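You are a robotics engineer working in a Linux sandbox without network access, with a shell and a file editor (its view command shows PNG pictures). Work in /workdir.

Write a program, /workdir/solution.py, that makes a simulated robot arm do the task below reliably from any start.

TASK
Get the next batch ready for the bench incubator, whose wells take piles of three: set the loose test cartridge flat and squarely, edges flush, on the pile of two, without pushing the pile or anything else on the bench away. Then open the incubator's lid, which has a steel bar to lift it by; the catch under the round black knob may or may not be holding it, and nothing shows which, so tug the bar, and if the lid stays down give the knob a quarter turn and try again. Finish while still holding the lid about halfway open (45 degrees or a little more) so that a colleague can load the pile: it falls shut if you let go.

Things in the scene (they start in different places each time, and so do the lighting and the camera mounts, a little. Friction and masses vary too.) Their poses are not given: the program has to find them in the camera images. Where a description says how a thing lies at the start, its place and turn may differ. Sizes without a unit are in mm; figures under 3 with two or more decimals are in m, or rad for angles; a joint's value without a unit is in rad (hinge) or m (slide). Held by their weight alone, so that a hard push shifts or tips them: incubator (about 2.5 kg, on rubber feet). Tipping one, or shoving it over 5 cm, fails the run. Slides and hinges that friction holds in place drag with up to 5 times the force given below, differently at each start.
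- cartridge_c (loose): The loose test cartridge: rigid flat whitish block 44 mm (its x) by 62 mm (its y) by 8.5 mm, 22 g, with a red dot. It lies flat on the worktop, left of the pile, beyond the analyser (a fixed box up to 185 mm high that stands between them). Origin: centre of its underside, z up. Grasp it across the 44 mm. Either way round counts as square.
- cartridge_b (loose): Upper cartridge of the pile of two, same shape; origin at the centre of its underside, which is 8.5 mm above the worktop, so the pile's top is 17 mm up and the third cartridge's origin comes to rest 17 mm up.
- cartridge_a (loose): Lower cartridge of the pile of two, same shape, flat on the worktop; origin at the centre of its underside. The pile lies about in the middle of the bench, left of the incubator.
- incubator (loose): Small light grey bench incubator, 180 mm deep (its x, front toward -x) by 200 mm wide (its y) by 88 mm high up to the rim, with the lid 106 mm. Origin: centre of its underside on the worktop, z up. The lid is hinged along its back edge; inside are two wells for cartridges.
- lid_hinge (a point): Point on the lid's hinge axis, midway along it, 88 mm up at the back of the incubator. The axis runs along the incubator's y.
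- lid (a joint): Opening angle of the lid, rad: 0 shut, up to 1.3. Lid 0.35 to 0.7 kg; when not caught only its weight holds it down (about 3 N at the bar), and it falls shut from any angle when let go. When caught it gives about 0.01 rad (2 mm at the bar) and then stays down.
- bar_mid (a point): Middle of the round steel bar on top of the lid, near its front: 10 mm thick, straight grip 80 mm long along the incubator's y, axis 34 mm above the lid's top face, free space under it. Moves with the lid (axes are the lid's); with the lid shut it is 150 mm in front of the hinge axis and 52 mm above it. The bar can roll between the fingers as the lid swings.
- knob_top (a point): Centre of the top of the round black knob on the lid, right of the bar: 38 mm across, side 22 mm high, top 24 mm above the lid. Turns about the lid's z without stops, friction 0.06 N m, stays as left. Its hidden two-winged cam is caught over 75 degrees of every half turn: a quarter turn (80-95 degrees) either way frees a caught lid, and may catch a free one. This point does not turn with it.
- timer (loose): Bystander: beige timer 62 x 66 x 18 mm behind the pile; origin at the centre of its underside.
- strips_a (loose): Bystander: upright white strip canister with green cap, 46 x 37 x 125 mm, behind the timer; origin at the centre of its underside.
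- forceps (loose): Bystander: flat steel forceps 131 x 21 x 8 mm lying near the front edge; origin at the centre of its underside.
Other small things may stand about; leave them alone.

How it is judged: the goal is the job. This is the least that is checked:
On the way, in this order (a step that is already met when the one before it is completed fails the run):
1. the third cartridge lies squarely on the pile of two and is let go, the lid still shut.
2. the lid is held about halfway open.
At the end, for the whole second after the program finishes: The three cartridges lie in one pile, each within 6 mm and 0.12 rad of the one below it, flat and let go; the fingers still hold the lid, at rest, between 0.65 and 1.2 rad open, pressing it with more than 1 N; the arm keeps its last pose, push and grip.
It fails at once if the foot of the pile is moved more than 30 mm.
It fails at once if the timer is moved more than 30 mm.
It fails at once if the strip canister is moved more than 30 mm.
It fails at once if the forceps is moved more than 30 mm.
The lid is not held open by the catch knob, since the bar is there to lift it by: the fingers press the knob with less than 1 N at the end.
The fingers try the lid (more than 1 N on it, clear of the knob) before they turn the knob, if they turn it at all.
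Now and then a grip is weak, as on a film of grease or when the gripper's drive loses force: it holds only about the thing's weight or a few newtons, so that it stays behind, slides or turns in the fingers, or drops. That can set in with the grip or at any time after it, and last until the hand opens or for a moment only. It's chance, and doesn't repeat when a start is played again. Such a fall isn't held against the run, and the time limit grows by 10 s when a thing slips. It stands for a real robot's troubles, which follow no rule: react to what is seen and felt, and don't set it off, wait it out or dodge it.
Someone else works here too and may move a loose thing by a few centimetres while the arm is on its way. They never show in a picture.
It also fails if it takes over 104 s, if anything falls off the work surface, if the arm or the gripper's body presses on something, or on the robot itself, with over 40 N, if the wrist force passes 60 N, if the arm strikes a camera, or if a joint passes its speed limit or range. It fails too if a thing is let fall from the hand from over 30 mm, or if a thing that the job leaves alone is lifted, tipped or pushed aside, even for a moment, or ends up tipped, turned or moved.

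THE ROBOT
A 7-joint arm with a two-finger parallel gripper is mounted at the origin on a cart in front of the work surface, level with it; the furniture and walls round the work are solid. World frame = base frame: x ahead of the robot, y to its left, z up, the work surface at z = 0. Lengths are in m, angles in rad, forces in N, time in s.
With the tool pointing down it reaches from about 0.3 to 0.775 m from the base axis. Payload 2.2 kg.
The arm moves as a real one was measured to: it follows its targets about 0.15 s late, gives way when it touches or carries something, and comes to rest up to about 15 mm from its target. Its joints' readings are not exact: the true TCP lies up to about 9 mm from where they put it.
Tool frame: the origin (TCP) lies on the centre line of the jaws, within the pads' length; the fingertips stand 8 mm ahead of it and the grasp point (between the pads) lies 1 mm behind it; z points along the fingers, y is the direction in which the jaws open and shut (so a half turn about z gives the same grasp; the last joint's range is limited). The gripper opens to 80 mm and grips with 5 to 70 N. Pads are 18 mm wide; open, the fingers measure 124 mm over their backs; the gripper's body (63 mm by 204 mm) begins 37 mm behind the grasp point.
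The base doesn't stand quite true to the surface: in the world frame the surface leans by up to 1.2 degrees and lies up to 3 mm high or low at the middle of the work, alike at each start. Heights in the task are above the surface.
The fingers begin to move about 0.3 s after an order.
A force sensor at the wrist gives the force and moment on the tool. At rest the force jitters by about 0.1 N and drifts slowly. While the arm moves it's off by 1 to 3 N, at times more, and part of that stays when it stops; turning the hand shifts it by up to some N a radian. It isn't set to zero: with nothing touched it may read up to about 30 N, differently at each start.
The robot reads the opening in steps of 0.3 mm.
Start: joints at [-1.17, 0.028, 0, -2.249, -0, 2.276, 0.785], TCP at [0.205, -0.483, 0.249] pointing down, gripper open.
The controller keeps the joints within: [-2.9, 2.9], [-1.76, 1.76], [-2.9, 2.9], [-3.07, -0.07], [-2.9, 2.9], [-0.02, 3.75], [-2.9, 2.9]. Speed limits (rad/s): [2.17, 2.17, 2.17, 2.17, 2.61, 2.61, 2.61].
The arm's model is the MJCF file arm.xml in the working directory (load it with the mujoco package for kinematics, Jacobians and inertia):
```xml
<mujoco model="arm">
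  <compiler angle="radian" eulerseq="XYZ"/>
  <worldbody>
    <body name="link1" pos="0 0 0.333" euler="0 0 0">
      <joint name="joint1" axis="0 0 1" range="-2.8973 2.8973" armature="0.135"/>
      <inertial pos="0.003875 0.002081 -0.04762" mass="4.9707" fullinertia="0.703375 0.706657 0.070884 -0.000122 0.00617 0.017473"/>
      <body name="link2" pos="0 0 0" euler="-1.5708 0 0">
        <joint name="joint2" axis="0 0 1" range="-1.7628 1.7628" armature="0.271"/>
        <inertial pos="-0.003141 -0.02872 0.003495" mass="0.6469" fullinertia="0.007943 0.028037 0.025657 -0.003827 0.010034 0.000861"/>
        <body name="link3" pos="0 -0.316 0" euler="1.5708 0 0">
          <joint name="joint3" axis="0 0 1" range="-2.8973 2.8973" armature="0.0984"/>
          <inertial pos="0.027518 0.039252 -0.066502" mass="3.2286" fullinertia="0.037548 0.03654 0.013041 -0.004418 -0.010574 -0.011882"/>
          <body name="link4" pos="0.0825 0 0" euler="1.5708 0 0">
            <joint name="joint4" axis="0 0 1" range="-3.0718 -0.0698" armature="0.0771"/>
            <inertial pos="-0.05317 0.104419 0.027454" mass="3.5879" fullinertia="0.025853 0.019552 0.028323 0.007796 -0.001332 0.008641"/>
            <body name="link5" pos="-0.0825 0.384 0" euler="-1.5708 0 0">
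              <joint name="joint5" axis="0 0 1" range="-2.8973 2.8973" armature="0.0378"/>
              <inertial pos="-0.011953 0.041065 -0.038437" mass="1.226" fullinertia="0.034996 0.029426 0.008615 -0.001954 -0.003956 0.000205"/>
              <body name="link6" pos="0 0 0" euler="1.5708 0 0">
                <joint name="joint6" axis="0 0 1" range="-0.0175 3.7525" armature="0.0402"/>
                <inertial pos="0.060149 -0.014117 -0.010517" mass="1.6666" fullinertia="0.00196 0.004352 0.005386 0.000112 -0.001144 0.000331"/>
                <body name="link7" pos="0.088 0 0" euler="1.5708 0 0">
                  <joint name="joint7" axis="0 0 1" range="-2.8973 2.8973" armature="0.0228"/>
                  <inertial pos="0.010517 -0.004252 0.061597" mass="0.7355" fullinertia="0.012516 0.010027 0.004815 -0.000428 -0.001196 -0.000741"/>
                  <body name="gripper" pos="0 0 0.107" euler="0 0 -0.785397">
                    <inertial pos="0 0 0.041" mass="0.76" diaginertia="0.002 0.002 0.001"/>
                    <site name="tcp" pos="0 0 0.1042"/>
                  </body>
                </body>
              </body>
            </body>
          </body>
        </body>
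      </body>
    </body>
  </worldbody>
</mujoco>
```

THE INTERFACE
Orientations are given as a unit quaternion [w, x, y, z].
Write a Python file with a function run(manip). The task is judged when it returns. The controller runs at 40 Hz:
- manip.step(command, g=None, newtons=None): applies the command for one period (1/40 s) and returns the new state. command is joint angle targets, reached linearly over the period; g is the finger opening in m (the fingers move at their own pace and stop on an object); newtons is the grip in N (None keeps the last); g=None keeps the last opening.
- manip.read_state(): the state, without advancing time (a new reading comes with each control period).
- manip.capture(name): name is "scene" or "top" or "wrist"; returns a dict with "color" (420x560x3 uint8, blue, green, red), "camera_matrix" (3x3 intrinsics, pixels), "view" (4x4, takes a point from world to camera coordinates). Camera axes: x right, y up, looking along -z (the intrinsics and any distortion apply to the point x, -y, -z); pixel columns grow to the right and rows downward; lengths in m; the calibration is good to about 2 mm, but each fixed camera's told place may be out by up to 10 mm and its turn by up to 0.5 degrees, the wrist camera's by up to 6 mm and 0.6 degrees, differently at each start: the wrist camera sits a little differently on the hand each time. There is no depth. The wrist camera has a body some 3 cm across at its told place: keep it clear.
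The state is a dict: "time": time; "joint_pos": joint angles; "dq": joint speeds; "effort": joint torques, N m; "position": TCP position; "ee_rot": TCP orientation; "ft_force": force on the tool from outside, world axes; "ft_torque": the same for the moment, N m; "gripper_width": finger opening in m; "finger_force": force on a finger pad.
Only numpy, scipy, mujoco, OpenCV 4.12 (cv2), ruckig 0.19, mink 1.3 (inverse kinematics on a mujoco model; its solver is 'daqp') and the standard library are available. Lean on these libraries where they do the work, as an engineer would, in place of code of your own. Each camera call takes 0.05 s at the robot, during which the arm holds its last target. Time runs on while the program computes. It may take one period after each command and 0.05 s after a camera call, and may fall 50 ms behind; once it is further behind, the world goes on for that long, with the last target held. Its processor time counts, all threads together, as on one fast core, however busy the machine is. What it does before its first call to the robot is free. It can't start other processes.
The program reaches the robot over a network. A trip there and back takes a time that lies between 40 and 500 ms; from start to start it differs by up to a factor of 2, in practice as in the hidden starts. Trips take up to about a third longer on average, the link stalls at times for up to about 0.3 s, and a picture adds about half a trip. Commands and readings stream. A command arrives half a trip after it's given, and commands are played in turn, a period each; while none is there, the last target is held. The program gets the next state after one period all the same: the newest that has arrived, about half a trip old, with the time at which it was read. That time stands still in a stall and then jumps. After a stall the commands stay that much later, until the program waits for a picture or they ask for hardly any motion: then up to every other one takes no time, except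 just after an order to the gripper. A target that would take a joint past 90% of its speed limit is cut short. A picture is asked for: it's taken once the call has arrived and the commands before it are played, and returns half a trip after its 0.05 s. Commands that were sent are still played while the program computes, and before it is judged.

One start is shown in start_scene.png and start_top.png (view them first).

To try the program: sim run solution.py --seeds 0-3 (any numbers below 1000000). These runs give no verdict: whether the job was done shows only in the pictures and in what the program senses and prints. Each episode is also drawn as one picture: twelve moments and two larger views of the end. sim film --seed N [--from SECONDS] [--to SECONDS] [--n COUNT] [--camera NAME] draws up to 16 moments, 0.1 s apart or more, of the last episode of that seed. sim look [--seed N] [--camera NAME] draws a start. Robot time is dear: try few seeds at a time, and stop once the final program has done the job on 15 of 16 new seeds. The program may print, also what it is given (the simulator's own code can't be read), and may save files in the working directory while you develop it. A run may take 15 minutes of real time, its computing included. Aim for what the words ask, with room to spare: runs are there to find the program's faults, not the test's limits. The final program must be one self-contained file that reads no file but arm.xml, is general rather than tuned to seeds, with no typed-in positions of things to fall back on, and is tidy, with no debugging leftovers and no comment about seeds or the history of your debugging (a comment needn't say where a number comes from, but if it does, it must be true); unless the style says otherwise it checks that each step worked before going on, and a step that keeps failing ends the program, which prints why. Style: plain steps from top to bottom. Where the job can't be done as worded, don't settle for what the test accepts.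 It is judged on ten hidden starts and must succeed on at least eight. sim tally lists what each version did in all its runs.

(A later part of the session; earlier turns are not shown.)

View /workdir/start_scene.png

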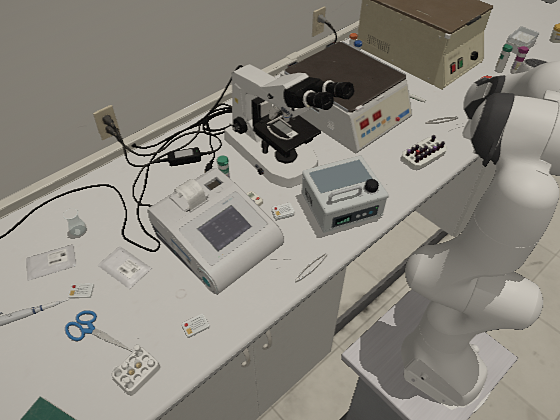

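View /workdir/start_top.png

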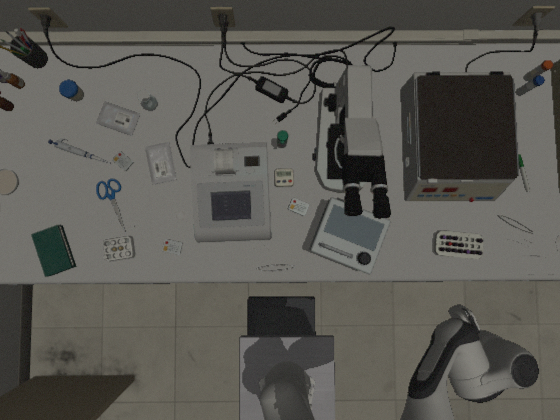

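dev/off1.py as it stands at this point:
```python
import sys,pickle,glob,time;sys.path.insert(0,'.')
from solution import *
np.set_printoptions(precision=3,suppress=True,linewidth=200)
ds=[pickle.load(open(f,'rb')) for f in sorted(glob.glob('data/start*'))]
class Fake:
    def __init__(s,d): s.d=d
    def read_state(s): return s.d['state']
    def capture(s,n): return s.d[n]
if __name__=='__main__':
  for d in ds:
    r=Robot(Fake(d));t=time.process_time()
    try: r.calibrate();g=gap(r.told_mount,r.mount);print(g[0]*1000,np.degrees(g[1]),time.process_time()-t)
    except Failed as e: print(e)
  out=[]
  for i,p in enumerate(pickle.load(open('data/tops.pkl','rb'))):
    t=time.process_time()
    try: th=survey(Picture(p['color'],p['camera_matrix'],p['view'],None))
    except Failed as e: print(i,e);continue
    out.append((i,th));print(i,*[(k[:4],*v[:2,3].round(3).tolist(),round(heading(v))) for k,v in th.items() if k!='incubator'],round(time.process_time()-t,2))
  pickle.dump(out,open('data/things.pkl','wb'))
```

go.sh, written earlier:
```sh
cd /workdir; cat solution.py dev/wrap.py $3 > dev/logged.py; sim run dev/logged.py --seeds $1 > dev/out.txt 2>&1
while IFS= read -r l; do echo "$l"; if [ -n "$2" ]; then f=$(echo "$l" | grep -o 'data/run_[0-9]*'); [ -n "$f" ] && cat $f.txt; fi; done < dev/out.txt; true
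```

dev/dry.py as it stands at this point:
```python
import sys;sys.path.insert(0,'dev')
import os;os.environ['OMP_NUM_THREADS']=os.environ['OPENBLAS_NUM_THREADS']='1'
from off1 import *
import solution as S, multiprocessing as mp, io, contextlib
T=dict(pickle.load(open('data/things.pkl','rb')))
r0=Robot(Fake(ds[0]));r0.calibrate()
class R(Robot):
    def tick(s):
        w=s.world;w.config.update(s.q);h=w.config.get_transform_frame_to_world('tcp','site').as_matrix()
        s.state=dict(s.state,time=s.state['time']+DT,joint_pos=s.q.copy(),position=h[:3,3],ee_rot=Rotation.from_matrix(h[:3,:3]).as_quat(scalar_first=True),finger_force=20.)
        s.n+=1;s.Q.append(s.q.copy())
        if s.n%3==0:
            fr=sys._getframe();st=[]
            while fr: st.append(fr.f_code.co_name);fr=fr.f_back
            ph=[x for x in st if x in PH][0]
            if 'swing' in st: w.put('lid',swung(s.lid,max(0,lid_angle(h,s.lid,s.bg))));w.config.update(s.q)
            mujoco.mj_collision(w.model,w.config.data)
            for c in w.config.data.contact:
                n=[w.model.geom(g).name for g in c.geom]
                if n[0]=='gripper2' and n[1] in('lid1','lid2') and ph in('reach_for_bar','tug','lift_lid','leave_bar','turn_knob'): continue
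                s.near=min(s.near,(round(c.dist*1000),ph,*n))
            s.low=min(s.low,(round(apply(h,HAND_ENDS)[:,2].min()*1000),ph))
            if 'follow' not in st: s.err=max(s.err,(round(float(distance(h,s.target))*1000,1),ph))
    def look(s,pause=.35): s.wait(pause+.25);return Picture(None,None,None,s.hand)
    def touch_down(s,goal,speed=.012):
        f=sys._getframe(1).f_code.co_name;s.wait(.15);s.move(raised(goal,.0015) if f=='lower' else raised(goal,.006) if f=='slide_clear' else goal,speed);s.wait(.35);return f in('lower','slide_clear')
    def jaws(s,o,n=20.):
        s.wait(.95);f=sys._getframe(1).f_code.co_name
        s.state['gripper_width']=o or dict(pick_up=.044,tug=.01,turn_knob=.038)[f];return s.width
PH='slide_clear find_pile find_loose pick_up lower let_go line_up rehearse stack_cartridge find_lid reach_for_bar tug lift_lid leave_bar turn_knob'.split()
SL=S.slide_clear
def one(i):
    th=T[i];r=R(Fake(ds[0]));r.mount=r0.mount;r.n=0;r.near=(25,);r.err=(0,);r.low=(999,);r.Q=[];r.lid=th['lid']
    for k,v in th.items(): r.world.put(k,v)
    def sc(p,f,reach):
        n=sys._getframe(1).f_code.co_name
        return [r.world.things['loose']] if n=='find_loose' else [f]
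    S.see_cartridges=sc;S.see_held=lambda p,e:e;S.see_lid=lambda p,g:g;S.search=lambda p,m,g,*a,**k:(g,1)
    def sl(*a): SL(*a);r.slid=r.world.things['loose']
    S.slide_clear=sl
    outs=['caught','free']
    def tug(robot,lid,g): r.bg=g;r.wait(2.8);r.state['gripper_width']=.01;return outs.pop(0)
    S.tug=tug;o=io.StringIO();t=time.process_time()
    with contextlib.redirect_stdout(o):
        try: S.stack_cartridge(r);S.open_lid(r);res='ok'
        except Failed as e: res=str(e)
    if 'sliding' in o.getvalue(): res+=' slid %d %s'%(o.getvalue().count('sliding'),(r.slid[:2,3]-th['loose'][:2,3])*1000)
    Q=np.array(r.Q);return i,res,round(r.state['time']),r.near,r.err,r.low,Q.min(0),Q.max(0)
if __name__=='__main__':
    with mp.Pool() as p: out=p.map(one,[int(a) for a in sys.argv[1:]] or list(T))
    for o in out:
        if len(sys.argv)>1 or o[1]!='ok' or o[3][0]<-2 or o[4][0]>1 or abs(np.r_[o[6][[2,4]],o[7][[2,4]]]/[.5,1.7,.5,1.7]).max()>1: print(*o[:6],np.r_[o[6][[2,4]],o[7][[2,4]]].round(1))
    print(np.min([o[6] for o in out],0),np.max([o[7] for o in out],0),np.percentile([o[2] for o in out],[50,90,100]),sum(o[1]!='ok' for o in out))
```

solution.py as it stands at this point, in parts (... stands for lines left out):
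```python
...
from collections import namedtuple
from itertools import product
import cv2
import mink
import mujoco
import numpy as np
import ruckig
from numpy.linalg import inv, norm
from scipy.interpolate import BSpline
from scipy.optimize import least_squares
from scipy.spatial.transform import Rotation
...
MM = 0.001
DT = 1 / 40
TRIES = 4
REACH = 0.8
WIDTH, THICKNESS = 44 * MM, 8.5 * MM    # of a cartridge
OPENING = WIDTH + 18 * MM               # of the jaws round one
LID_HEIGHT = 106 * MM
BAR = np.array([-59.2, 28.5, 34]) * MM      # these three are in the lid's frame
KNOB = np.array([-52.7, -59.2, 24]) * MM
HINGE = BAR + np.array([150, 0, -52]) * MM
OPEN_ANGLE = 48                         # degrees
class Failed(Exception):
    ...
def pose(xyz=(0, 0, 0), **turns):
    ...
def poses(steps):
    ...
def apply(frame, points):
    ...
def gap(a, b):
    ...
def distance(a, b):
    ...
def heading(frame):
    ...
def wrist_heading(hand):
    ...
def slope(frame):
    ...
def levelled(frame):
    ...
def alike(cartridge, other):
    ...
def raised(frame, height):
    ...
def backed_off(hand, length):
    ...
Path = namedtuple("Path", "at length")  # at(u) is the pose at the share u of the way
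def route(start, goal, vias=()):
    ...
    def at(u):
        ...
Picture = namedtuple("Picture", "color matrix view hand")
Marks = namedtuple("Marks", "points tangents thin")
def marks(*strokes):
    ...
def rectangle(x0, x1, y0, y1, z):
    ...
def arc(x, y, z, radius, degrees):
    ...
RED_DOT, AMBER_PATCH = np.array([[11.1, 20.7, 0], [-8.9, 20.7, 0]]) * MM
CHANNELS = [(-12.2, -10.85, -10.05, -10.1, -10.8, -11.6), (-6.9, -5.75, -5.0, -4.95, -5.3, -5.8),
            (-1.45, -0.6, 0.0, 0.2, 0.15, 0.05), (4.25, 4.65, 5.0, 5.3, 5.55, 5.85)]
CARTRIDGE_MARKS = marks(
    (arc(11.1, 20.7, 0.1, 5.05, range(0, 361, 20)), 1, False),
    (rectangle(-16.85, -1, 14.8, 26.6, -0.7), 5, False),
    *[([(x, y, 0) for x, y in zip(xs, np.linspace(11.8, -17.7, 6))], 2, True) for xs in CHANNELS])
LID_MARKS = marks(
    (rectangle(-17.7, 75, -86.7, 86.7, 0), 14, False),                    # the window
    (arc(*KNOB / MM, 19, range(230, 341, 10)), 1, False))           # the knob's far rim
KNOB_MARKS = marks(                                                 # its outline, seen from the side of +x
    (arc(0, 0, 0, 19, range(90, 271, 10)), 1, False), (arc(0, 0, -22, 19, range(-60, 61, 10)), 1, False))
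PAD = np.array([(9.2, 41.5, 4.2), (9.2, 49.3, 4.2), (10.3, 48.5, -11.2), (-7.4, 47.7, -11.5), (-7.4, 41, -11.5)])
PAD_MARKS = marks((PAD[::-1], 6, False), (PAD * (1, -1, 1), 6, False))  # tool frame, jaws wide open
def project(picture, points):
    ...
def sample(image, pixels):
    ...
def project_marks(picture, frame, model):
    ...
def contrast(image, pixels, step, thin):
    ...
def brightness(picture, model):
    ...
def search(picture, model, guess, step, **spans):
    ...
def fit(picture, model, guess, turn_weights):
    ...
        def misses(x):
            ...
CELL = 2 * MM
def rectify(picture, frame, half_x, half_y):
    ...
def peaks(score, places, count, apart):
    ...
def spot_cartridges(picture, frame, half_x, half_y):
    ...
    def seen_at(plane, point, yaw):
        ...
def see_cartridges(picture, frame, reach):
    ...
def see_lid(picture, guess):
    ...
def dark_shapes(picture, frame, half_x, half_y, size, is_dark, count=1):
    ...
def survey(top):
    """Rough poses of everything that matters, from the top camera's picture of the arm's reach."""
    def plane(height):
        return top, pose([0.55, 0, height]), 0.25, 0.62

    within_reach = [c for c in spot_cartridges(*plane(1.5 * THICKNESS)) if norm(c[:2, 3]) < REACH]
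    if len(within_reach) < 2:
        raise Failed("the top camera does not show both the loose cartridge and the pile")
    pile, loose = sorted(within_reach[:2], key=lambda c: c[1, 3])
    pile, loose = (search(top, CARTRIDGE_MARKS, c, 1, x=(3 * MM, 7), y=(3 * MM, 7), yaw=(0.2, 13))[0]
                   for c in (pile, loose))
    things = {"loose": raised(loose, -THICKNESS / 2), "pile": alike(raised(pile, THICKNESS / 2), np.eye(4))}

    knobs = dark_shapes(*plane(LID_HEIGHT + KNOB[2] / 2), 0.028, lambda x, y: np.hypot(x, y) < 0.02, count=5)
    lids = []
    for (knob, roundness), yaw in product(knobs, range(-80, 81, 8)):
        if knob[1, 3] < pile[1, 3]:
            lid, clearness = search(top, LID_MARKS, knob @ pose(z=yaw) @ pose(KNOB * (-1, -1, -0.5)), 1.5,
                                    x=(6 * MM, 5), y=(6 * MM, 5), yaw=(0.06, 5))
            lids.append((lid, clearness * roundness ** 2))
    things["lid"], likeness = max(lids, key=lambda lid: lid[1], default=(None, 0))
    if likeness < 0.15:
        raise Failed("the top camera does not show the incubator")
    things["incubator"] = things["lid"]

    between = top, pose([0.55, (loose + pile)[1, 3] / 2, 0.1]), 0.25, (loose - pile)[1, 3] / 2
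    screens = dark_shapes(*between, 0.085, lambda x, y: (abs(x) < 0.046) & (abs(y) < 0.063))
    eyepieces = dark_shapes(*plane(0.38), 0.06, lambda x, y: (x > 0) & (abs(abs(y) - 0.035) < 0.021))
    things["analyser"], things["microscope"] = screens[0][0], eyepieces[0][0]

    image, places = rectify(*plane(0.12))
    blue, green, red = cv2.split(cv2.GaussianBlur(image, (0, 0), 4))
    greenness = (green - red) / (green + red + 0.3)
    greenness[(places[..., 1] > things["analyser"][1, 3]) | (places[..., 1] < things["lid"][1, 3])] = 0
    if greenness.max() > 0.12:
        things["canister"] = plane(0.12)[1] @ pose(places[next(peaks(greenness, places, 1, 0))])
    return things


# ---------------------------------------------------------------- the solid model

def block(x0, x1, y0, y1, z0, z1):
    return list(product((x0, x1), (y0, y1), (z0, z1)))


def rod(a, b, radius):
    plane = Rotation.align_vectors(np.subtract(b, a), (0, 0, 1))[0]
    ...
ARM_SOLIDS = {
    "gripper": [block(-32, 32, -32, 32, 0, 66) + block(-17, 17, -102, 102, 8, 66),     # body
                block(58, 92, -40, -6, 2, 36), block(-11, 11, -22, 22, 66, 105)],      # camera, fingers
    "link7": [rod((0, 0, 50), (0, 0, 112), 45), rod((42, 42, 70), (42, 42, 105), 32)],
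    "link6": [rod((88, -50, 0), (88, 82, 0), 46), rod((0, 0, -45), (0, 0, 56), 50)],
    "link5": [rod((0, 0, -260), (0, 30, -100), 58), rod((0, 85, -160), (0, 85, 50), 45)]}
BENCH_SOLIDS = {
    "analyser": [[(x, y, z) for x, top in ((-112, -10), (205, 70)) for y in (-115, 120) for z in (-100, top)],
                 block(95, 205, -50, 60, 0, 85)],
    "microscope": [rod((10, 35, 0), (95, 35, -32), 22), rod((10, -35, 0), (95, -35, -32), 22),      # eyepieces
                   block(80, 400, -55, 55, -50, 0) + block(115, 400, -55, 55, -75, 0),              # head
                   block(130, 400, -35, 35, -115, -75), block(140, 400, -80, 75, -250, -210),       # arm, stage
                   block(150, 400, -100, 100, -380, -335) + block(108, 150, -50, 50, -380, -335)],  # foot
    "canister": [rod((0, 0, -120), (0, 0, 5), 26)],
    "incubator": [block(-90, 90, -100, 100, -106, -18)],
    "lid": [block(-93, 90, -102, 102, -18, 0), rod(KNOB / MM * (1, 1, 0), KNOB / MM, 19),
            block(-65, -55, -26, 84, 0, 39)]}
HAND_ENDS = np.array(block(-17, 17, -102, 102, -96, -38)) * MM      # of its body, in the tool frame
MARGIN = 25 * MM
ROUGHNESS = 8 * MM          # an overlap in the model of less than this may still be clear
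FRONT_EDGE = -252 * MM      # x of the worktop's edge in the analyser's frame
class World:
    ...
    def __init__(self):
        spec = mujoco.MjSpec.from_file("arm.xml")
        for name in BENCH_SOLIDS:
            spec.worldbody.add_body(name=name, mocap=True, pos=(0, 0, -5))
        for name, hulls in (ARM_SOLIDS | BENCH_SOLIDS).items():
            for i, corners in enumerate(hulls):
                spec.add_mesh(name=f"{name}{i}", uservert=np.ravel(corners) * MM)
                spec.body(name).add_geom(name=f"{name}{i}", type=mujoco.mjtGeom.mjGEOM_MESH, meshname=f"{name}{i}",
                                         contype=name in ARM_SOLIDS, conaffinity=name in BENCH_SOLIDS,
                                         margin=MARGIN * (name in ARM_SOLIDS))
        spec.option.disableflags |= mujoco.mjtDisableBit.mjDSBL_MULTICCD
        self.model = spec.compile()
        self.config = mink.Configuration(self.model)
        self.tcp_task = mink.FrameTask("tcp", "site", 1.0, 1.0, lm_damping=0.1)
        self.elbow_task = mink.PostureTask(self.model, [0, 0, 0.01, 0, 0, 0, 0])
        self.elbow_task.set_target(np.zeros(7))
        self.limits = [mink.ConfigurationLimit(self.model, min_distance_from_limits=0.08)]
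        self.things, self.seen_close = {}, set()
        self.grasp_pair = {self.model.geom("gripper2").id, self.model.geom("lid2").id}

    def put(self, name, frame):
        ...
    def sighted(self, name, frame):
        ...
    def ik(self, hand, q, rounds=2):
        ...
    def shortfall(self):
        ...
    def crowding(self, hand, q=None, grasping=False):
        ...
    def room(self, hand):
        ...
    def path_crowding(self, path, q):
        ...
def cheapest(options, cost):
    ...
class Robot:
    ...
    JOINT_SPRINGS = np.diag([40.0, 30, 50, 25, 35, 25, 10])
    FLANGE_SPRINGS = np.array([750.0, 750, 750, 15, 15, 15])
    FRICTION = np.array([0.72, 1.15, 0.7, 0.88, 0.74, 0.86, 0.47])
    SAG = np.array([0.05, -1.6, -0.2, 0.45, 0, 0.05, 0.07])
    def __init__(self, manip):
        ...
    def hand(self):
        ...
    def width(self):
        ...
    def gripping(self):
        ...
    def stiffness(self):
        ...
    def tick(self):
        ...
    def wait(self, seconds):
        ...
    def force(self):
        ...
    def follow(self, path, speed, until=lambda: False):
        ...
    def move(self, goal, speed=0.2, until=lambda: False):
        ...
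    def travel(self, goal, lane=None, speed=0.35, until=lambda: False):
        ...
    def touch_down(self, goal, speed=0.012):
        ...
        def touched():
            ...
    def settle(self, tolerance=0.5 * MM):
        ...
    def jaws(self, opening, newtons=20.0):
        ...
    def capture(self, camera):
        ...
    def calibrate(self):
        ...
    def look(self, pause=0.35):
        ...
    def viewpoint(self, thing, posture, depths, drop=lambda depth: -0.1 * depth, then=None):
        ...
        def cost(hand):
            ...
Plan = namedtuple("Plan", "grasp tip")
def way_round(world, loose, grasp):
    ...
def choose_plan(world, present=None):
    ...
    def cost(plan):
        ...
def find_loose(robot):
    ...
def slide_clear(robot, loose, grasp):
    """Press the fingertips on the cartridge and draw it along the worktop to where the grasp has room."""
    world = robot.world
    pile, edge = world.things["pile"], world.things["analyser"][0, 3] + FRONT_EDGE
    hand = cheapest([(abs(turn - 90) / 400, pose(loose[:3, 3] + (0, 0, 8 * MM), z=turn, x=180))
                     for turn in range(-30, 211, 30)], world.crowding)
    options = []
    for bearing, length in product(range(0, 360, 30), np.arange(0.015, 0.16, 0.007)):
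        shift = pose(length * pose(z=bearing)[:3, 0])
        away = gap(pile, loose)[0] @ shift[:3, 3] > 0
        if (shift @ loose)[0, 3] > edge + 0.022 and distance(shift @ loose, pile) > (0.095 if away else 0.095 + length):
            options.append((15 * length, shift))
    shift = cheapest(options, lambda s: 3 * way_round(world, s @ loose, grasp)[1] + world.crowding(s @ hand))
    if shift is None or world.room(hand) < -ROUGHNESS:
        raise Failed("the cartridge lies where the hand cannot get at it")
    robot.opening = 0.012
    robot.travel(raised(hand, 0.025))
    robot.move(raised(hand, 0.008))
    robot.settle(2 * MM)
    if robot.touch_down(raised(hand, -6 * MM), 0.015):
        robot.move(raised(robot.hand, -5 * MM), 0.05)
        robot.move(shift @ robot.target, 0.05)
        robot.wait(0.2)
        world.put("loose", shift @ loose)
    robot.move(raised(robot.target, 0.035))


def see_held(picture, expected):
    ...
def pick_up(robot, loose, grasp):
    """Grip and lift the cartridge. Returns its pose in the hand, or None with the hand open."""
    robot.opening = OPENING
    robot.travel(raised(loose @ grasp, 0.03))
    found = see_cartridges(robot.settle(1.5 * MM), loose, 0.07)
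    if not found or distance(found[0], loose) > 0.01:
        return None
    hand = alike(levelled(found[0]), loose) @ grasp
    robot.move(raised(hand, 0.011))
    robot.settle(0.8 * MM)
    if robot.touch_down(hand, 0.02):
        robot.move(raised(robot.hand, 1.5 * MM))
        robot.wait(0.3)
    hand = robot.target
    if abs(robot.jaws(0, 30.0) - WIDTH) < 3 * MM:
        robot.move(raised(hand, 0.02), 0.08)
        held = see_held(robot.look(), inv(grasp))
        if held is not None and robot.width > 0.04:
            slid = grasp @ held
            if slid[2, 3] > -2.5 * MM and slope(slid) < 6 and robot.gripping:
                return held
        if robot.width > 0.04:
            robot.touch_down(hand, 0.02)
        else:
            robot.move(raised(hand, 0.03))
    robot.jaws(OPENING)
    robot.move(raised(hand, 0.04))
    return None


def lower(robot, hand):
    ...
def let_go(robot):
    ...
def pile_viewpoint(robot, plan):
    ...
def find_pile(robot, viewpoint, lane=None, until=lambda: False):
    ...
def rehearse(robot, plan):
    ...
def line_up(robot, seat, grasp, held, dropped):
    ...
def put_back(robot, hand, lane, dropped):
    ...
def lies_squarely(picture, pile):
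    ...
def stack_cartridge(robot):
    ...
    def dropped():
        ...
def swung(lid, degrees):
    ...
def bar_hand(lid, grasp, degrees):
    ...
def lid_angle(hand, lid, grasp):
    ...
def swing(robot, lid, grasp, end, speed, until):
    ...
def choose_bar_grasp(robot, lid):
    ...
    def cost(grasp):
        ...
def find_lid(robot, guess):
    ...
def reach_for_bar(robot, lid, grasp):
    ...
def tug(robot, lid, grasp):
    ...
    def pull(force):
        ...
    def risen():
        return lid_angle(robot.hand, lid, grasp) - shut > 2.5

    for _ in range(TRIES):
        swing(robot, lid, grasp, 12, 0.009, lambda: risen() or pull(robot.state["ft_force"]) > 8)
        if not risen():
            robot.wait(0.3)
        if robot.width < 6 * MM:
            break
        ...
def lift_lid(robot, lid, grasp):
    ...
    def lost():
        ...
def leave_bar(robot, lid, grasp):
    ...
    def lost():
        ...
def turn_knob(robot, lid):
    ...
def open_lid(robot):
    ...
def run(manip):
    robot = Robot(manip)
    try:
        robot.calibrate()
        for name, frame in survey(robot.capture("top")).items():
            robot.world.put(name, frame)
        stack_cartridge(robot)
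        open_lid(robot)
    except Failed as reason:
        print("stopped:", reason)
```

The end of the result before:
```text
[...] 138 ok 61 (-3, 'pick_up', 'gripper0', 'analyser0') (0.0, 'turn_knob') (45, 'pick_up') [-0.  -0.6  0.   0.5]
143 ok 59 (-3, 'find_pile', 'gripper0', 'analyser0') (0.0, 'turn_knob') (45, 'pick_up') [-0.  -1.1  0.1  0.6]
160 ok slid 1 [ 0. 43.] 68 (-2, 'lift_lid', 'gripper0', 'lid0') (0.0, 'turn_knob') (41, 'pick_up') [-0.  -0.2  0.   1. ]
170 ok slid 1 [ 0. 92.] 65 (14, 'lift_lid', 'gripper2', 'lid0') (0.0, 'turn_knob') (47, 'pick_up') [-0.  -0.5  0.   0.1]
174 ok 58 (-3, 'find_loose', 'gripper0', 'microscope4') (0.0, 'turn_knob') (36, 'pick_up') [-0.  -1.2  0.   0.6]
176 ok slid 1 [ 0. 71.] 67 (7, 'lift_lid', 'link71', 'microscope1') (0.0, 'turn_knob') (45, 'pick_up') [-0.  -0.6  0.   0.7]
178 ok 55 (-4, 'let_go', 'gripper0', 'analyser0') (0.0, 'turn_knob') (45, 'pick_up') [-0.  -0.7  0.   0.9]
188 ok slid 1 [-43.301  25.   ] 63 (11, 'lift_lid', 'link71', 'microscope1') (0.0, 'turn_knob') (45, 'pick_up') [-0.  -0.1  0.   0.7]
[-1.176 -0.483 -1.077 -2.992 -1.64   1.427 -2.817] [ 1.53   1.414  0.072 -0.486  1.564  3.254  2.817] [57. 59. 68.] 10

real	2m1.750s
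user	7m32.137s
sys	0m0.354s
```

```bash
cd /workdir && F="travel\|settle\|jaws\|choose\|rehearse\|calib"; bash dev/go.sh 401,402 v dev/inj_carry.py | grep -v "$F"; bash dev/go.sh 403,296 v dev/inj_above.py | grep -v "$F"
```

```text
seed 401: ran (89.41 s, 2.91 s of it while the program computed)
  peaks (forces smoothed over 0.04 s; joint_speed as a share of its limit): {'wrist_N': 10.84, 'joint_speed': 0.62}; upsets: ['cartridge_c was moved 19 mm at 8.2 s']
  printed:
    inject c 21.125
    the cartridge slipped out of the fingers; fetching it
    the hand has no room round the cartridge; sliding it clear
    the cartridge moved or did not come up well; trying again
    the hand has no room round the cartridge; sliding it clear
    the cartridge moved or did not come up well; trying again
    the hand has no room round the cartridge; sliding it clear
    stopped: the cartridge could not be set squarely on the pile
    log data/run_1799224279998
  0.3 p1 survey loose[[519.  404.2   8.5] [ 0.   0.  11.9]] pile[[429.    4.5  17. ] [ 0.   0.  13.8]] lid[[ 501.3 -195.9  106. ] [ 0.   0.  -6.3]] 
  4.4 p2 see_cartridges [[437.6   4.   22.2] [ 0.   0.  14.9]] 
  6.1 p3 see_cartridges [[437.6   2.7  23.2] [-0. -0. 15.]] 
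  9.5 p4 see_cartridges [[544.1 387.9  12.3] [ 0.  -0.   9.3]] 
 13.1 p8 see_cartridges [[541.6 388.7  14. ] [-0.  -0.   9.5]] 
 16.2 p10 touch_down False err [-0.9 -0.9  0.6] [-1.2  3.2  0.6] F [-0.2  0.   0.7] w 61.9 ff 0.0
 18.2 p11 see_held [[ 0.7 -0.3  2.7] [165.1   0.1  90.6]] 
 18.2 p11 pick_up [[ 0.7 -0.3  2.7] [165.1   0.1  90.6]] 
 22.1 p12 see_cartridges [[437.7   3.6  21.9] [ 0.   0.  14.8]] [[491.5 -51.5  16.8] [-0.  -0.   3.5]] 
 22.5 p13 see_held None 
 26.2 p14 see_cartridges [[491.8 -54.3  14.7] [ 0.  -0.   3.2]] [[437.8   1.4  21.7] [-0.   0.  14.6]] 
 30.7 p16 touch_down True err [-0.7  2.1  5.4] [ 5.1  0.3 -1.1] F [-1.5  0.3  5. ] w 12.1 ff 2.4
 34.6 p16 slide_clear None 
 37.3 p17 see_cartridges [[612.1 -51.4  16.1] [ 0.  -0.   3.6]] 
 42.5 p20 see_cartridges [[610.1 -49.3  16.6] [-0.  -0.   3.7]] 
 46.7 p24 touch_down True err [-0.1 -0.1  8.2] [-3.2 -2.5 -0.7] F [-1.8  0.5  5.5] w 61.9 ff 5.2
 50.9 p24 pick_up None 
 54.7 p25 see_cartridges [[593.6 -58.2  12.3] [0.  0.  7.6]] 
 59.6 p27 touch_down True err [-1.  -0.3  4.3] [ 0.5  2.6 -0.8] F [-1.4  0.3  4.1] w 12.1 ff 2.0
 61.3 p27 slide_clear None 
 64.0 p28 see_cartridges [[612.4 -49.   13.2] [ 0.   0.  15.4]] 
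 69.2 p31 see_cartridges [[611.2 -43.3  16.7] [-0.  -0.  15.7]] 
 73.4 p35 touch_down True err [-0.   0.1  7.4] [-3.  -2.2  0.5] F [-1.3  0.6  4.7] w 61.9 ff 5.1
 77.5 p35 pick_up None 
 81.3 p36 see_cartridges [[596.8 -57.3  14.1] [-0.   0.  24.3]] 
 86.0 p38 touch_down True err [-1.   1.5  4.8] [ 6.2  2.  -1.7] F [-1.6  0.1  3.9] w 12.1 ff 1.9
 88.0 p38 slide_clear None 
seed 402: ran (63.58 s, 0.92 s of it while the program computed)
  peaks (forces smoothed over 0.04 s; joint_speed as a share of its limit): {'wrist_N': 19.12, 'joint_speed': 0.63}; upsets: ['cartridge_c was moved 20 mm at 8.8 s']
  printed:
    the cartridge lies 1.0 mm and 0.0 degrees off the pile
    inject b 43.9333
    the bar slipped out of the fingers; trying again
    holding the lid at 48 degrees
    log data/run_1799224253690
  0.4 p1 survey loose[[517.1 419.9   8.5] [ 0.   0.  34.3]] pile[[558.1 -63.4  17. ] [ 0.   0.  -6.2]] lid[[ 462.2 -285.5  106. ] [  0.    0.  -30.3]] 
  4.5 p2 see_cartridges [[574.6 -74.1  24.8] [-0.  -0.  -5.3]] 
  6.3 p3 see_cartridges [[572.9 -73.4  25.7] [-0.  -0.  -5.3]] 
 10.5 p4 see_cartridges [[536.8 433.2  12.4] [-0.  -0.  34.5]] 
 13.5 p7 see_cartridges [[534.8 434.6  14.1] [-0.  -0.  34.6]] 
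 16.0 p8 touch_down False err [-0.4 -0.8  0.3] [-1.   0.6  0.5] F [-0.2 -0.6  0.1] w 61.9 ff 0.0
 18.0 p9 see_held [[-7.1 -0.3  1.1] [178.2   0.   90.3]] 
 18.0 p9 pick_up [[-7.1 -0.3  1.1] [178.2   0.   90.3]] 
 22.8 p10 see_cartridges [[574.4 -74.9  24.2] [ 0.  -0.  -5.4]] 
 24.5 p11 see_held [[-7.1 -0.2  1.3] [178.5   0.   90.3]] 
 27.8 p15 see_held [[-7.1 -0.2  1.2] [178.5   0.   90.3]] 
 29.5 p15 touch_down True err [-0.1 -0.   2.9] [-0.9  1.6 -0.1] F [-0.9 -0.   2.8] w 43.6 ff 30.0
 32.6 p16 see_cartridges [[574.4 -75.9  32.7] [ 0.  -0.  -5.4]] 
 35.3 p17 see_lid [[ 475.6 -299.1  117.6] [ -0.6  -0.7 -27.1]] 
 39.7 p21 reach_for_bar [[ 476.  -299.4  117.6] [  0.    0.  -27.1]] 
 42.6 p21 tug free err [ -5.5   2.4 -10.3] [11.7 17.6  0.7] F [-2.8  1.  -4.9] w 9.3 ff 20.0
 45.5 p21 lift_lid False err [-4.2  0.5  1.4] [ 8.9 14.2  0.3] F [-7.5  3.2  7. ] w 9.3 ff 20.0
 50.9 p22 see_lid [[ 475.2 -299.9  117.2] [ -0.5  -0.5 -27.1]] 
 55.9 p27 reach_for_bar [[ 476.1 -300.4  117.2] [  0.    0.  -27.1]] 
 58.9 p27 tug free err [-6.4  3.1 -8.8] [ 8.9 15.1  1.3] F [-2.8  1.2 -4.9] w 9.3 ff 20.0
 62.2 p27 lift_lid True err [-7.6  1.4  4. ] [ 4.1 10.8 -0.1] F [-6.5  1.8  5.4] w 9.3 ff 20.0
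seed 401 drawn, picture: /workdir/pics/film_38_401.png
seed 402 drawn, picture: /workdir/pics/film_38_402.png
2 run
seed 403: ran (82.78 s, 1.23 s of it while the program computed)
  peaks (forces smoothed over 0.04 s; joint_speed as a share of its limit): {'wrist_N': 12.62, 'joint_speed': 0.63}; upsets: ['cartridge_c was moved 28 mm at 8.6 s']
  printed:
    inject c 24.1167
    the cartridge slipped out of the fingers; fetching it
    the cartridge lies 0.6 mm and 0.3 degrees off the pile
    inject b 62.8583
    the bar slipped out of the fingers; trying again
    holding the lid at 48 degrees
    log data/run_1799224375364
  0.3 p1 survey loose[[497.  414.    8.5] [0. 0. 0.]] pile[[563. -53.  17.] [0.  0.  5.7]] lid[[ 504.9 -256.2  106. ] [  0.    0.  -12.6]] 
  4.6 p2 see_cartridges [[567.2 -47.3  24.2] [0.  0.  6.4]] 
  6.3 p3 see_cartridges [[566.9 -46.9  25.3] [-0.  -0.   6.3]] 
 10.1 p4 see_cartridges [[514.6 448.   12.3] [ 0.   0.  -2.2]] 
 13.1 p7 see_cartridges [[512.4 449.3  13.9] [-0.  -0.  -2.2]] 
 16.1 p9 touch_down False err [-1.1 -0.9  0.4] [-2.6  3.2  0.1] F [-0.2 -0.2  0.1] w 61.9 ff 0.0
 18.1 p10 see_held [[ 9.  -0.5  1. ] [178.1   0.   90.6]] 
 18.1 p10 pick_up [[ 9.  -0.5  1. ] [178.1   0.   90.6]] 
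 22.8 p11 see_cartridges [[567.4 -47.4  24.3] [ 0.  -0.   6.3]] 
 24.7 p12 see_held [[ 9.1 -0.5  1. ] [178.5   0.   90.4]] 
 27.2 p15 see_held None 
 31.2 p16 see_cartridges [[566.5 -49.9  32.1] [ 0.  -0.   9.7]] 
 34.8 p20 see_cartridges [[564.9 -48.6  33.7] [-0.  -0.   9.9]] 
 38.6 p23 touch_down False err [-0.  -0.2 -0.2] [-0.   1.4 -0.3] F [ 0.1 -0.1 -0.1] w 61.9 ff 0.0
 40.5 p24 see_held [[ 9.  -0.3  0.3] [178.1  -0.   90. ]] 
 40.5 p24 pick_up [[ 9.  -0.3  0.3] [178.1  -0.   90. ]] 
 41.9 p25 see_cartridges [[567.4 -47.3  24. ] [-0.   0.   7.2]] 
 43.7 p26 see_held [[ 9.  -0.3  0.2] [177.9   0.   90. ]] 
 46.3 p29 see_held [[ 9.  -0.3  0.1] [177.7   0.   90.1]] 
 47.8 p29 touch_down True err [-0.2 -0.3  2.8] [ 0.1  0.9 -0.6] F [-0.7 -0.3  2.9] w 43.6 ff 30.0
 50.8 p30 see_cartridges [[567.9 -47.6  32.2] [ 0.  -0.   7.5]] 
 53.5 p31 see_lid [[ 509.  -252.8  117.3] [ -1.1  -0.9 -10. ]] 
 58.7 p36 reach_for_bar [[ 502.6 -251.7  117.3] [  0.   0. -10.]] 
 61.6 p36 tug free err [-2.5  0.2 -7.2] [-1.   7.1 -0.1] F [-0.8 -0.  -5.3] w 9.3 ff 19.9
 64.4 p36 lift_lid False err [-3.9  0.6  3.2] [ 7.1 11.5  7.6] F [-8.6 -0.2  7. ] w 8.3 ff 20.0
 70.0 p37 see_lid [[ 508.7 -253.2  117.2] [ -1.1  -0.8 -10. ]] 
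 75.1 p42 reach_for_bar [[ 502.8 -252.1  117.2] [  0.   0. -10.]] 
 78.1 p42 tug free err [-2.5  0.4 -7.5] [0.2 7.8 1.5] F [-1.6  0.1 -5.3] w 9.3 ff 19.9
 81.4 p42 lift_lid True err [-5.1 -0.3  3.1] [2.8 7.7 3.3] F [-5.9 -0.3  3.4] w 9.0 ff 19.8
seed 296: ran (76.87 s, 2.88 s of it while the program computed)
  peaks (forces smoothed over 0.04 s; joint_speed as a share of its limit): {'wrist_N': 19.35, 'joint_speed': 0.59}; upsets: ['cartridge_c was moved 16 mm at 9.3 s']
  printed:
    the hand has no room round the cartridge; sliding it clear
    inject c 34.7083
    the cartridge slipped out of the fingers; fetching it
    the cartridge lies 0.6 mm and 0.2 degrees off the pile
    inject b 73.7417
    holding the lid at 48 degrees
    log data/run_1799224372944
  0.4 p1 survey loose[[398.  260.    8.5] [ 0.   0.  -6.2]] pile[[531. -59.  17.] [ 0.   0.  -3.8]] lid[[ 451.  -336.1  106. ] [  0.    0.  -27.4]] 
  5.5 p2 see_cartridges [[528.4 -60.9  23.8] [-0.  -0.  -5.4]] 
  7.5 p3 see_cartridges [[528.1 -60.1  25.2] [-0.  -0.  -5.3]] 
 10.7 p4 see_cartridges [[401.9 246.7  11.5] [ 0.  -0.  -5.5]] 
 15.0 p5 touch_down True err [ 0.2 -0.8  5.2] [ 1.2  3.3 -3.6] F [-2.2 -1.5  6.4] w 12.1 ff 3.0
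 18.2 p5 slide_clear None 
 20.1 p6 see_cartridges [[402.1 340.5  11. ] [ 0.   0.  -5.3]] 
 23.8 p10 see_cartridges [[399.8 343.   13.2] [-0.  -0.  -5.2]] 
 27.7 p13 touch_down False err [ 0.2 -0.  -0.5] [-1.3  1.4 -0.1] F [0.3 0.3 0.1] w 61.9 ff 0.0
 29.6 p14 see_held [[ 0.1 -0.2  0.2] [178.8   0.   90.2]] 
 29.6 p14 pick_up [[ 0.1 -0.2  0.2] [178.8   0.   90.2]] 
 33.5 p15 see_cartridges [[528.5 -61.2  23.6] [ 0.  -0.  -5.4]] 
 35.3 p16 see_held [[ 0.2 -0.3  0.2] [178.7   0.   90.3]] 
 37.8 p19 see_held None 
 41.9 p20 see_cartridges [[528.8 -67.   30.5] [ 0.  -0.  -9.2]] 
 45.8 p24 see_cartridges [[527.7 -62.1  33.7] [-0. -0. -9.]] 
 49.7 p27 touch_down False err [-0.  -0.3 -0.4] [-0.1  1.9 -0.6] F [-0.1 -0.2  0.3] w 61.9 ff 0.0
 51.6 p28 see_held [[ 1.1 -0.3 -0. ] [177.7   0.   90.3]] 
 51.6 p28 pick_up [[ 1.1 -0.3 -0. ] [177.7   0.   90.3]] 
 53.2 p29 see_cartridges [[528.7 -60.7  23.4] [-0.  -0.  -7.7]] 
 54.9 p30 see_held [[ 1.2 -0.3  0. ] [177.9   0.   90.2]] 
 57.5 p33 see_held [[ 1.1 -0.2  0.1] [177.9   0.   90.2]] 
 59.0 p33 touch_down True err [-0.   0.   2.7] [ 0.3  2.2 -2. ] F [-0.8  0.4  2.6] w 43.6 ff 30.0
 62.1 p34 see_cartridges [[529.2 -60.8  32.1] [ 0.  -0.  -7.5]] 
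 65.0 p35 see_lid [[ 446.7 -342.6  117. ] [ -1.3  -0.4 -27.5]] 
 69.4 p39 reach_for_bar [[ 448.5 -343.6  117. ] [  0.    0.  -27.5]] 
 72.3 p39 tug free err [ -6.2   2.8 -10.1] [13.3 18.   1.2] F [-2.8  1.2 -4.5] w 9.3 ff 20.0
 75.5 p39 lift_lid True err [-3.5  0.3  1.1] [ 7.4 10.9  0.9] F [-4.3  1.3  3.4] w 9.3 ff 20.0
seed 296 drawn, picture: /workdir/pics/film_40_296.png
seed 403 drawn, picture: /workdir/pics/film_40_403.png
2 run
```

```bash
cd /workdir && cat > dev/cl.py <<'E'
import sys;sys.path.insert(0,'dev')
from off1 import *
tops=pickle.load(open('data/tops.pkl','rb'));ims=[]
for i in (58,103,170,176,188,74):
    p=tops[i];plane=np.log(cv2.GaussianBlur(p['color'],(0,0),.8).mean(axis=2,dtype=np.float32)+10)
    busy=cv2.morphologyEx(plane,cv2.MORPH_GRADIENT,np.ones((5,5)))
    im=p['color'].copy();im[busy>.06,2]=255;ims.append(cv2.resize(im[130:310,100:440],None,fx=2.5,fy=2.5))
cv2.imwrite('a.png',np.vstack([np.hstack(ims[i:i+2]) for i in(0,2,4)]))
E
python3 dev/cl.py
```

View /workdir/a.png

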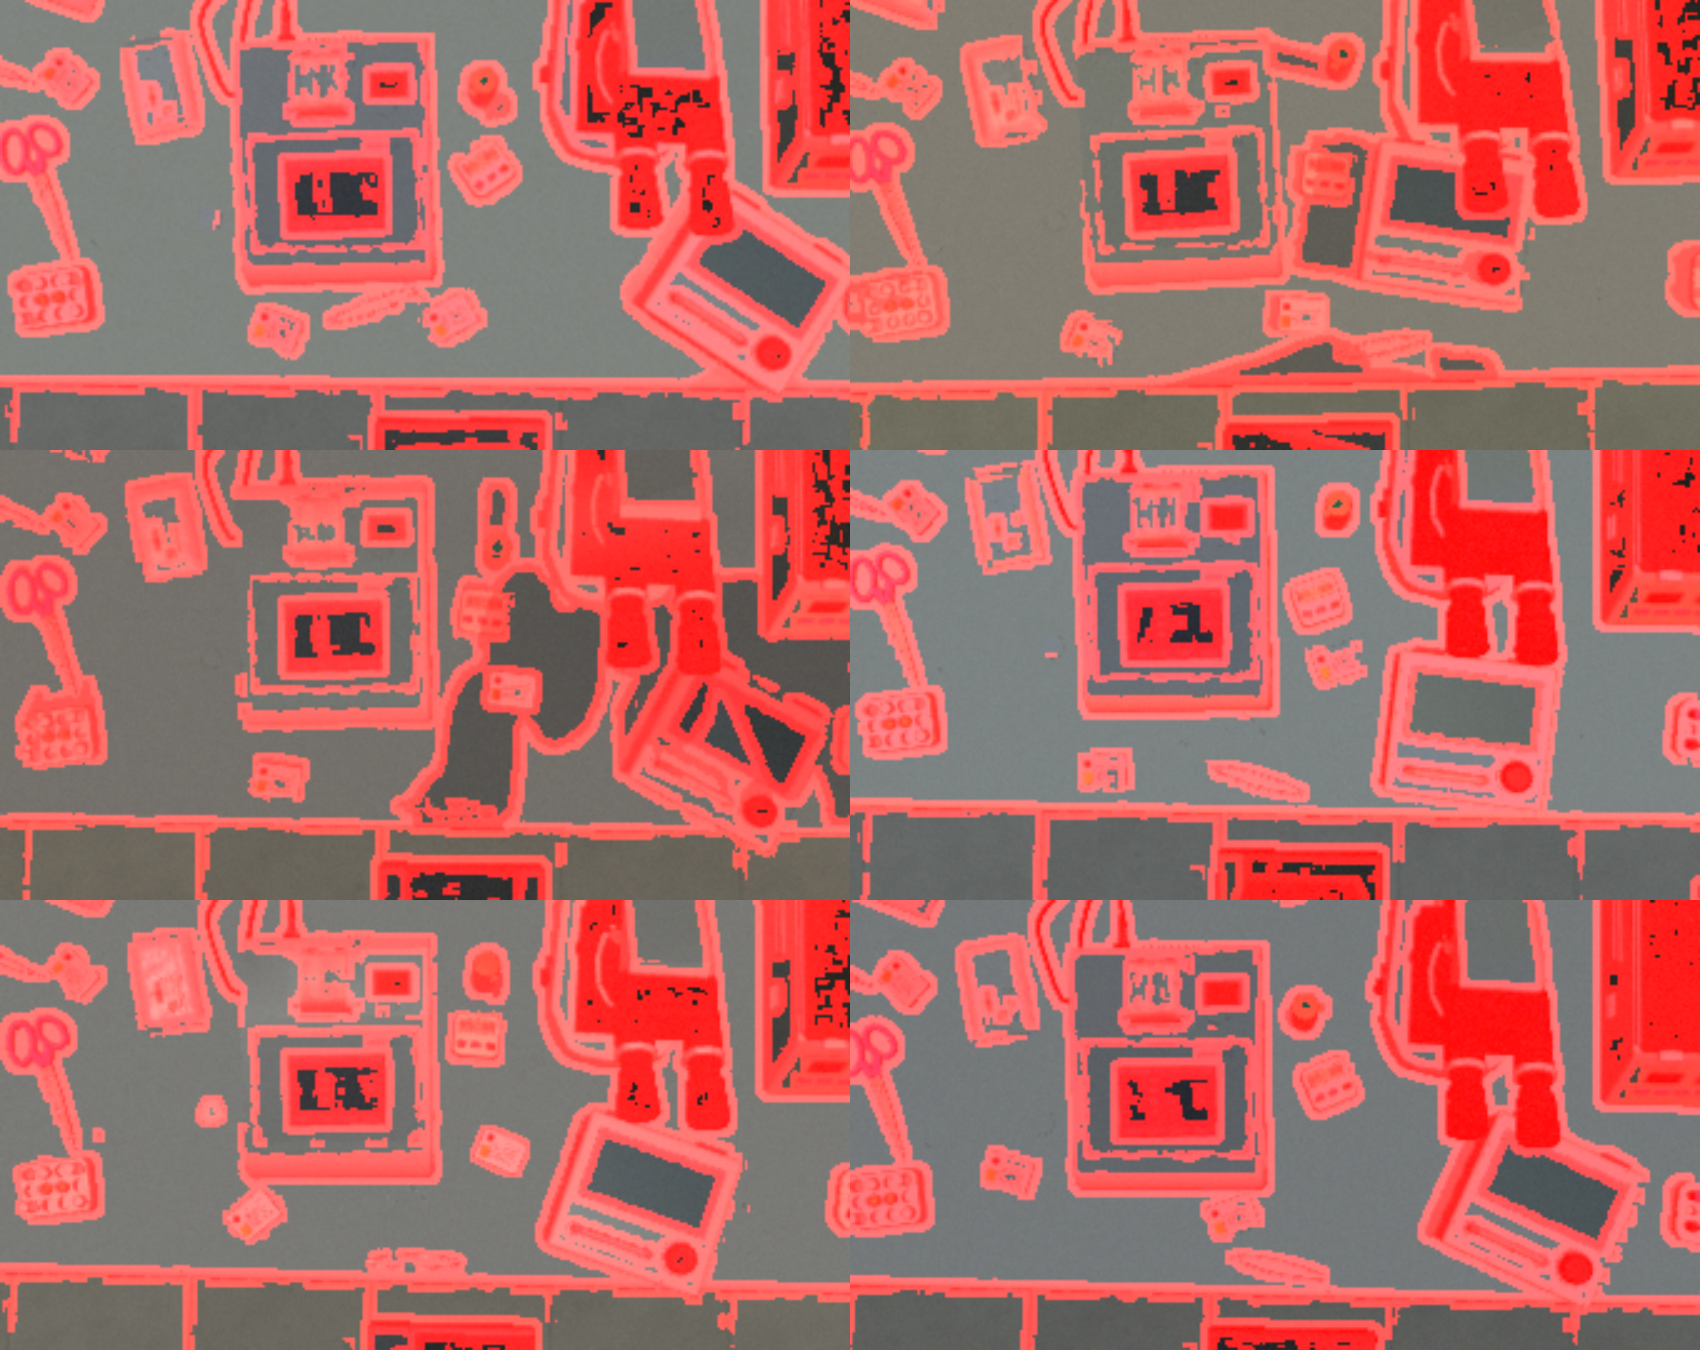

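```bash
cd /workdir && python3 - <<'E'
s=open('solution.py').read()
def rep(a,b,n=1):
    global s
    assert s.count(a)==n,(a,s.count(a));s=s.replace(a,b)
rep('''# ---------------------------------------------------------------- the solid model
''','''def clutter(top):
    """Points of the worktop, 4 mm apart, at which the top camera shows something other than bare surface."""
    image, places = rectify(top, pose([0.55, 0, 0]), 0.25, 0.62)
    shades = np.log(cv2.GaussianBlur(image.mean(axis=2), (0, 0), 1.2) + 0.1)
    busy = cv2.morphologyEx(shades, cv2.MORPH_GRADIENT, np.ones((5, 5))) > 0.055
    return places[::2, ::2][busy[::2, ::2]] + (0.55, 0, 0)


# ---------------------------------------------------------------- the solid model
''')
rep('''    things["incubator"] = things["lid"]
''','''    things["incubator"], things["worktop"] = things["lid"], np.eye(4)
''')
rep('''        self.things, self.seen_close = {}, set()
''','''        self.things, self.seen_close = {}, set()
        self.clutter = np.empty((0, 3))     # in the worktop's frame
''')
rep('''    shift = cheapest(options, lambda s: 3 * way_round(world, s @ loose, grasp)[1] + world.crowding(s @ hand))
''','''    others = apply(inv(loose) @ world.things["worktop"], world.clutter)[:, :2]
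    others = others[(norm(others, axis=1) < 0.22) & np.any(abs(others) > (0.034, 0.043), axis=1)]

    def cost(shift):
        way = (inv(loose) @ shift @ loose)[:2, 3]
        met = [np.all(abs(others - share * way) < (half_width, 0.031), axis=1)      # at the end, by the fingers too
               for share, half_width in ((0.25, 0.022), (0.5, 0.022), (0.75, 0.022), (1, 0.04))]
        return (3 * way_round(world, shift @ loose, grasp)[1] + world.crowding(shift @ hand)
                + 0.06 * np.any(met, axis=0).sum())

    shift = cheapest(options, cost)
''')
rep('''        for name, frame in survey(robot.capture("top")).items():
            robot.world.put(name, frame)
''','''        top = robot.capture("top")
        for name, frame in survey(top).items():
            robot.world.put(name, frame)
        robot.world.clutter = clutter(top)
''')
rep('''        robot.wait(0.3)
    hand = robot.target
    if abs(robot.jaws(0, 30.0) - WIDTH) < 3 * MM:
''','''        robot.wait(0.3)
    down, hand = distance(robot.target, hand) < 5 * MM, robot.target     # or a finger has met something else
    if down and abs(robot.jaws(0, 30.0) - WIDTH) < 3 * MM:
''')
open('solution.py','w').write(s)
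s=open('dev/dry.py').read()
rep("    def sc(","    p=TOPS[i];r.world.put('worktop',np.eye(4));r.world.clutter=clutter(Picture(p['color'],p['camera_matrix'],p['view'],None))\n    def sc(")
rep("r0=Robot","TOPS=pickle.load(open('data/tops.pkl','rb'))\nr0=Robot")
open('dev/dry.py','w').write(s)
E
python3 dev/dry.py 58 103 160 170 176 188
cat > dev/rack.py <<'E'
import sys;sys.path.insert(0,'dev')
from off1 import *
T=dict(pickle.load(open('data/things.pkl','rb')));tops=pickle.load(open('data/tops.pkl','rb'));w=World()
ims=[]
for i in (74,87):
    p=tops[i];pic=Picture(p['color'],p['camera_matrix'],p['view'],None);im,pl=rectify(pic,T[i]['analyser']@pose([-.11,.35,-.05]),.08,.08)
    am=cv2.GaussianBlur((im[...,2]-im[...,0]),(0,0),1.5);print([pl[c]+(-.11,.35,0) for c in peaks(am,pl,2,.012)])
V=np.array([pl[c]+(-.11,.35,0) for c in peaks(am,pl,2,.012)]);o=[]
for i,th in T.items():
    for n in BENCH_SOLIDS: w.put(n,th.get(n,pose([0,0,-5])))
    w.things['loose']=th['loose'];w.things['pile']=th['pile'];g=choose_plan(w).grasp;h=way_round(w,th['loose'],g)[0]@g
    v=apply(th['analyser'],V);v[:,2]=.055;q=apply(inv(h),v);d=np.maximum(abs(q-(0,0,-.067))-(.022,.102,.029),0)
    o.append((round(norm(d,axis=1).min()*1000),i))
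print(sorted(o)[:15])
E
python3 dev/rack.py
```

```text
58 ok slid 1 [ 0. 78.] 68 (9, 'pick_up', 'gripper0', 'analyser0') (0.0, 'turn_knob') (28, 'let_go') [-0.  -0.3  0.   1.3]
103 ok slid 1 [ 0. 64.] 66 (8, 'pick_up', 'gripper0', 'analyser0') (0.0, 'turn_knob') (45, 'pick_up') [-0.  -0.7  0.   0.8]
160 ok slid 1 [ 0. 43.] 68 (-2, 'lift_lid', 'gripper0', 'lid0') (0.0, 'turn_knob') (41, 'pick_up') [-0.  -0.2  0.   1. ]
170 ok slid 1 [ 0. 92.] 65 (14, 'lift_lid', 'gripper2', 'lid0') (0.0, 'turn_knob') (47, 'pick_up') [-0.  -0.5  0.   0.1]
176 ok slid 1 [ 0. 71.] 67 (7, 'lift_lid', 'link71', 'microscope1') (0.0, 'turn_knob') (45, 'pick_up') [-0.  -0.6  0.   0.7]
188 ok slid 1 [-25.     43.301] 63 (11, 'lift_lid', 'link71', 'microscope1') (0.0, 'turn_knob') (45, 'pick_up') [-0.  -0.1  0.   0.7]
[-1.17  -0.259 -0.    -2.857 -0.704  1.945 -2.723] [ 0.772  0.738  0.    -1.808  1.251  2.954  2.46 ] [66.5 68.  68. ] 6
[array([-0.134,  0.388,  0.   ]), array([-0.13 ,  0.366,  0.   ])]
[array([-0.136,  0.39 ,  0.   ]), array([-0.132,  0.368,  0.   ])]
[(0, 4), (0, 77), (5, 31), (8, 87), (13, 50), (15, 127), (17, 115), (17, 128), (18, 16), (18, 104), (21, 23), (29, 193), (35, 156), (41, 57), (45, 105)]
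```

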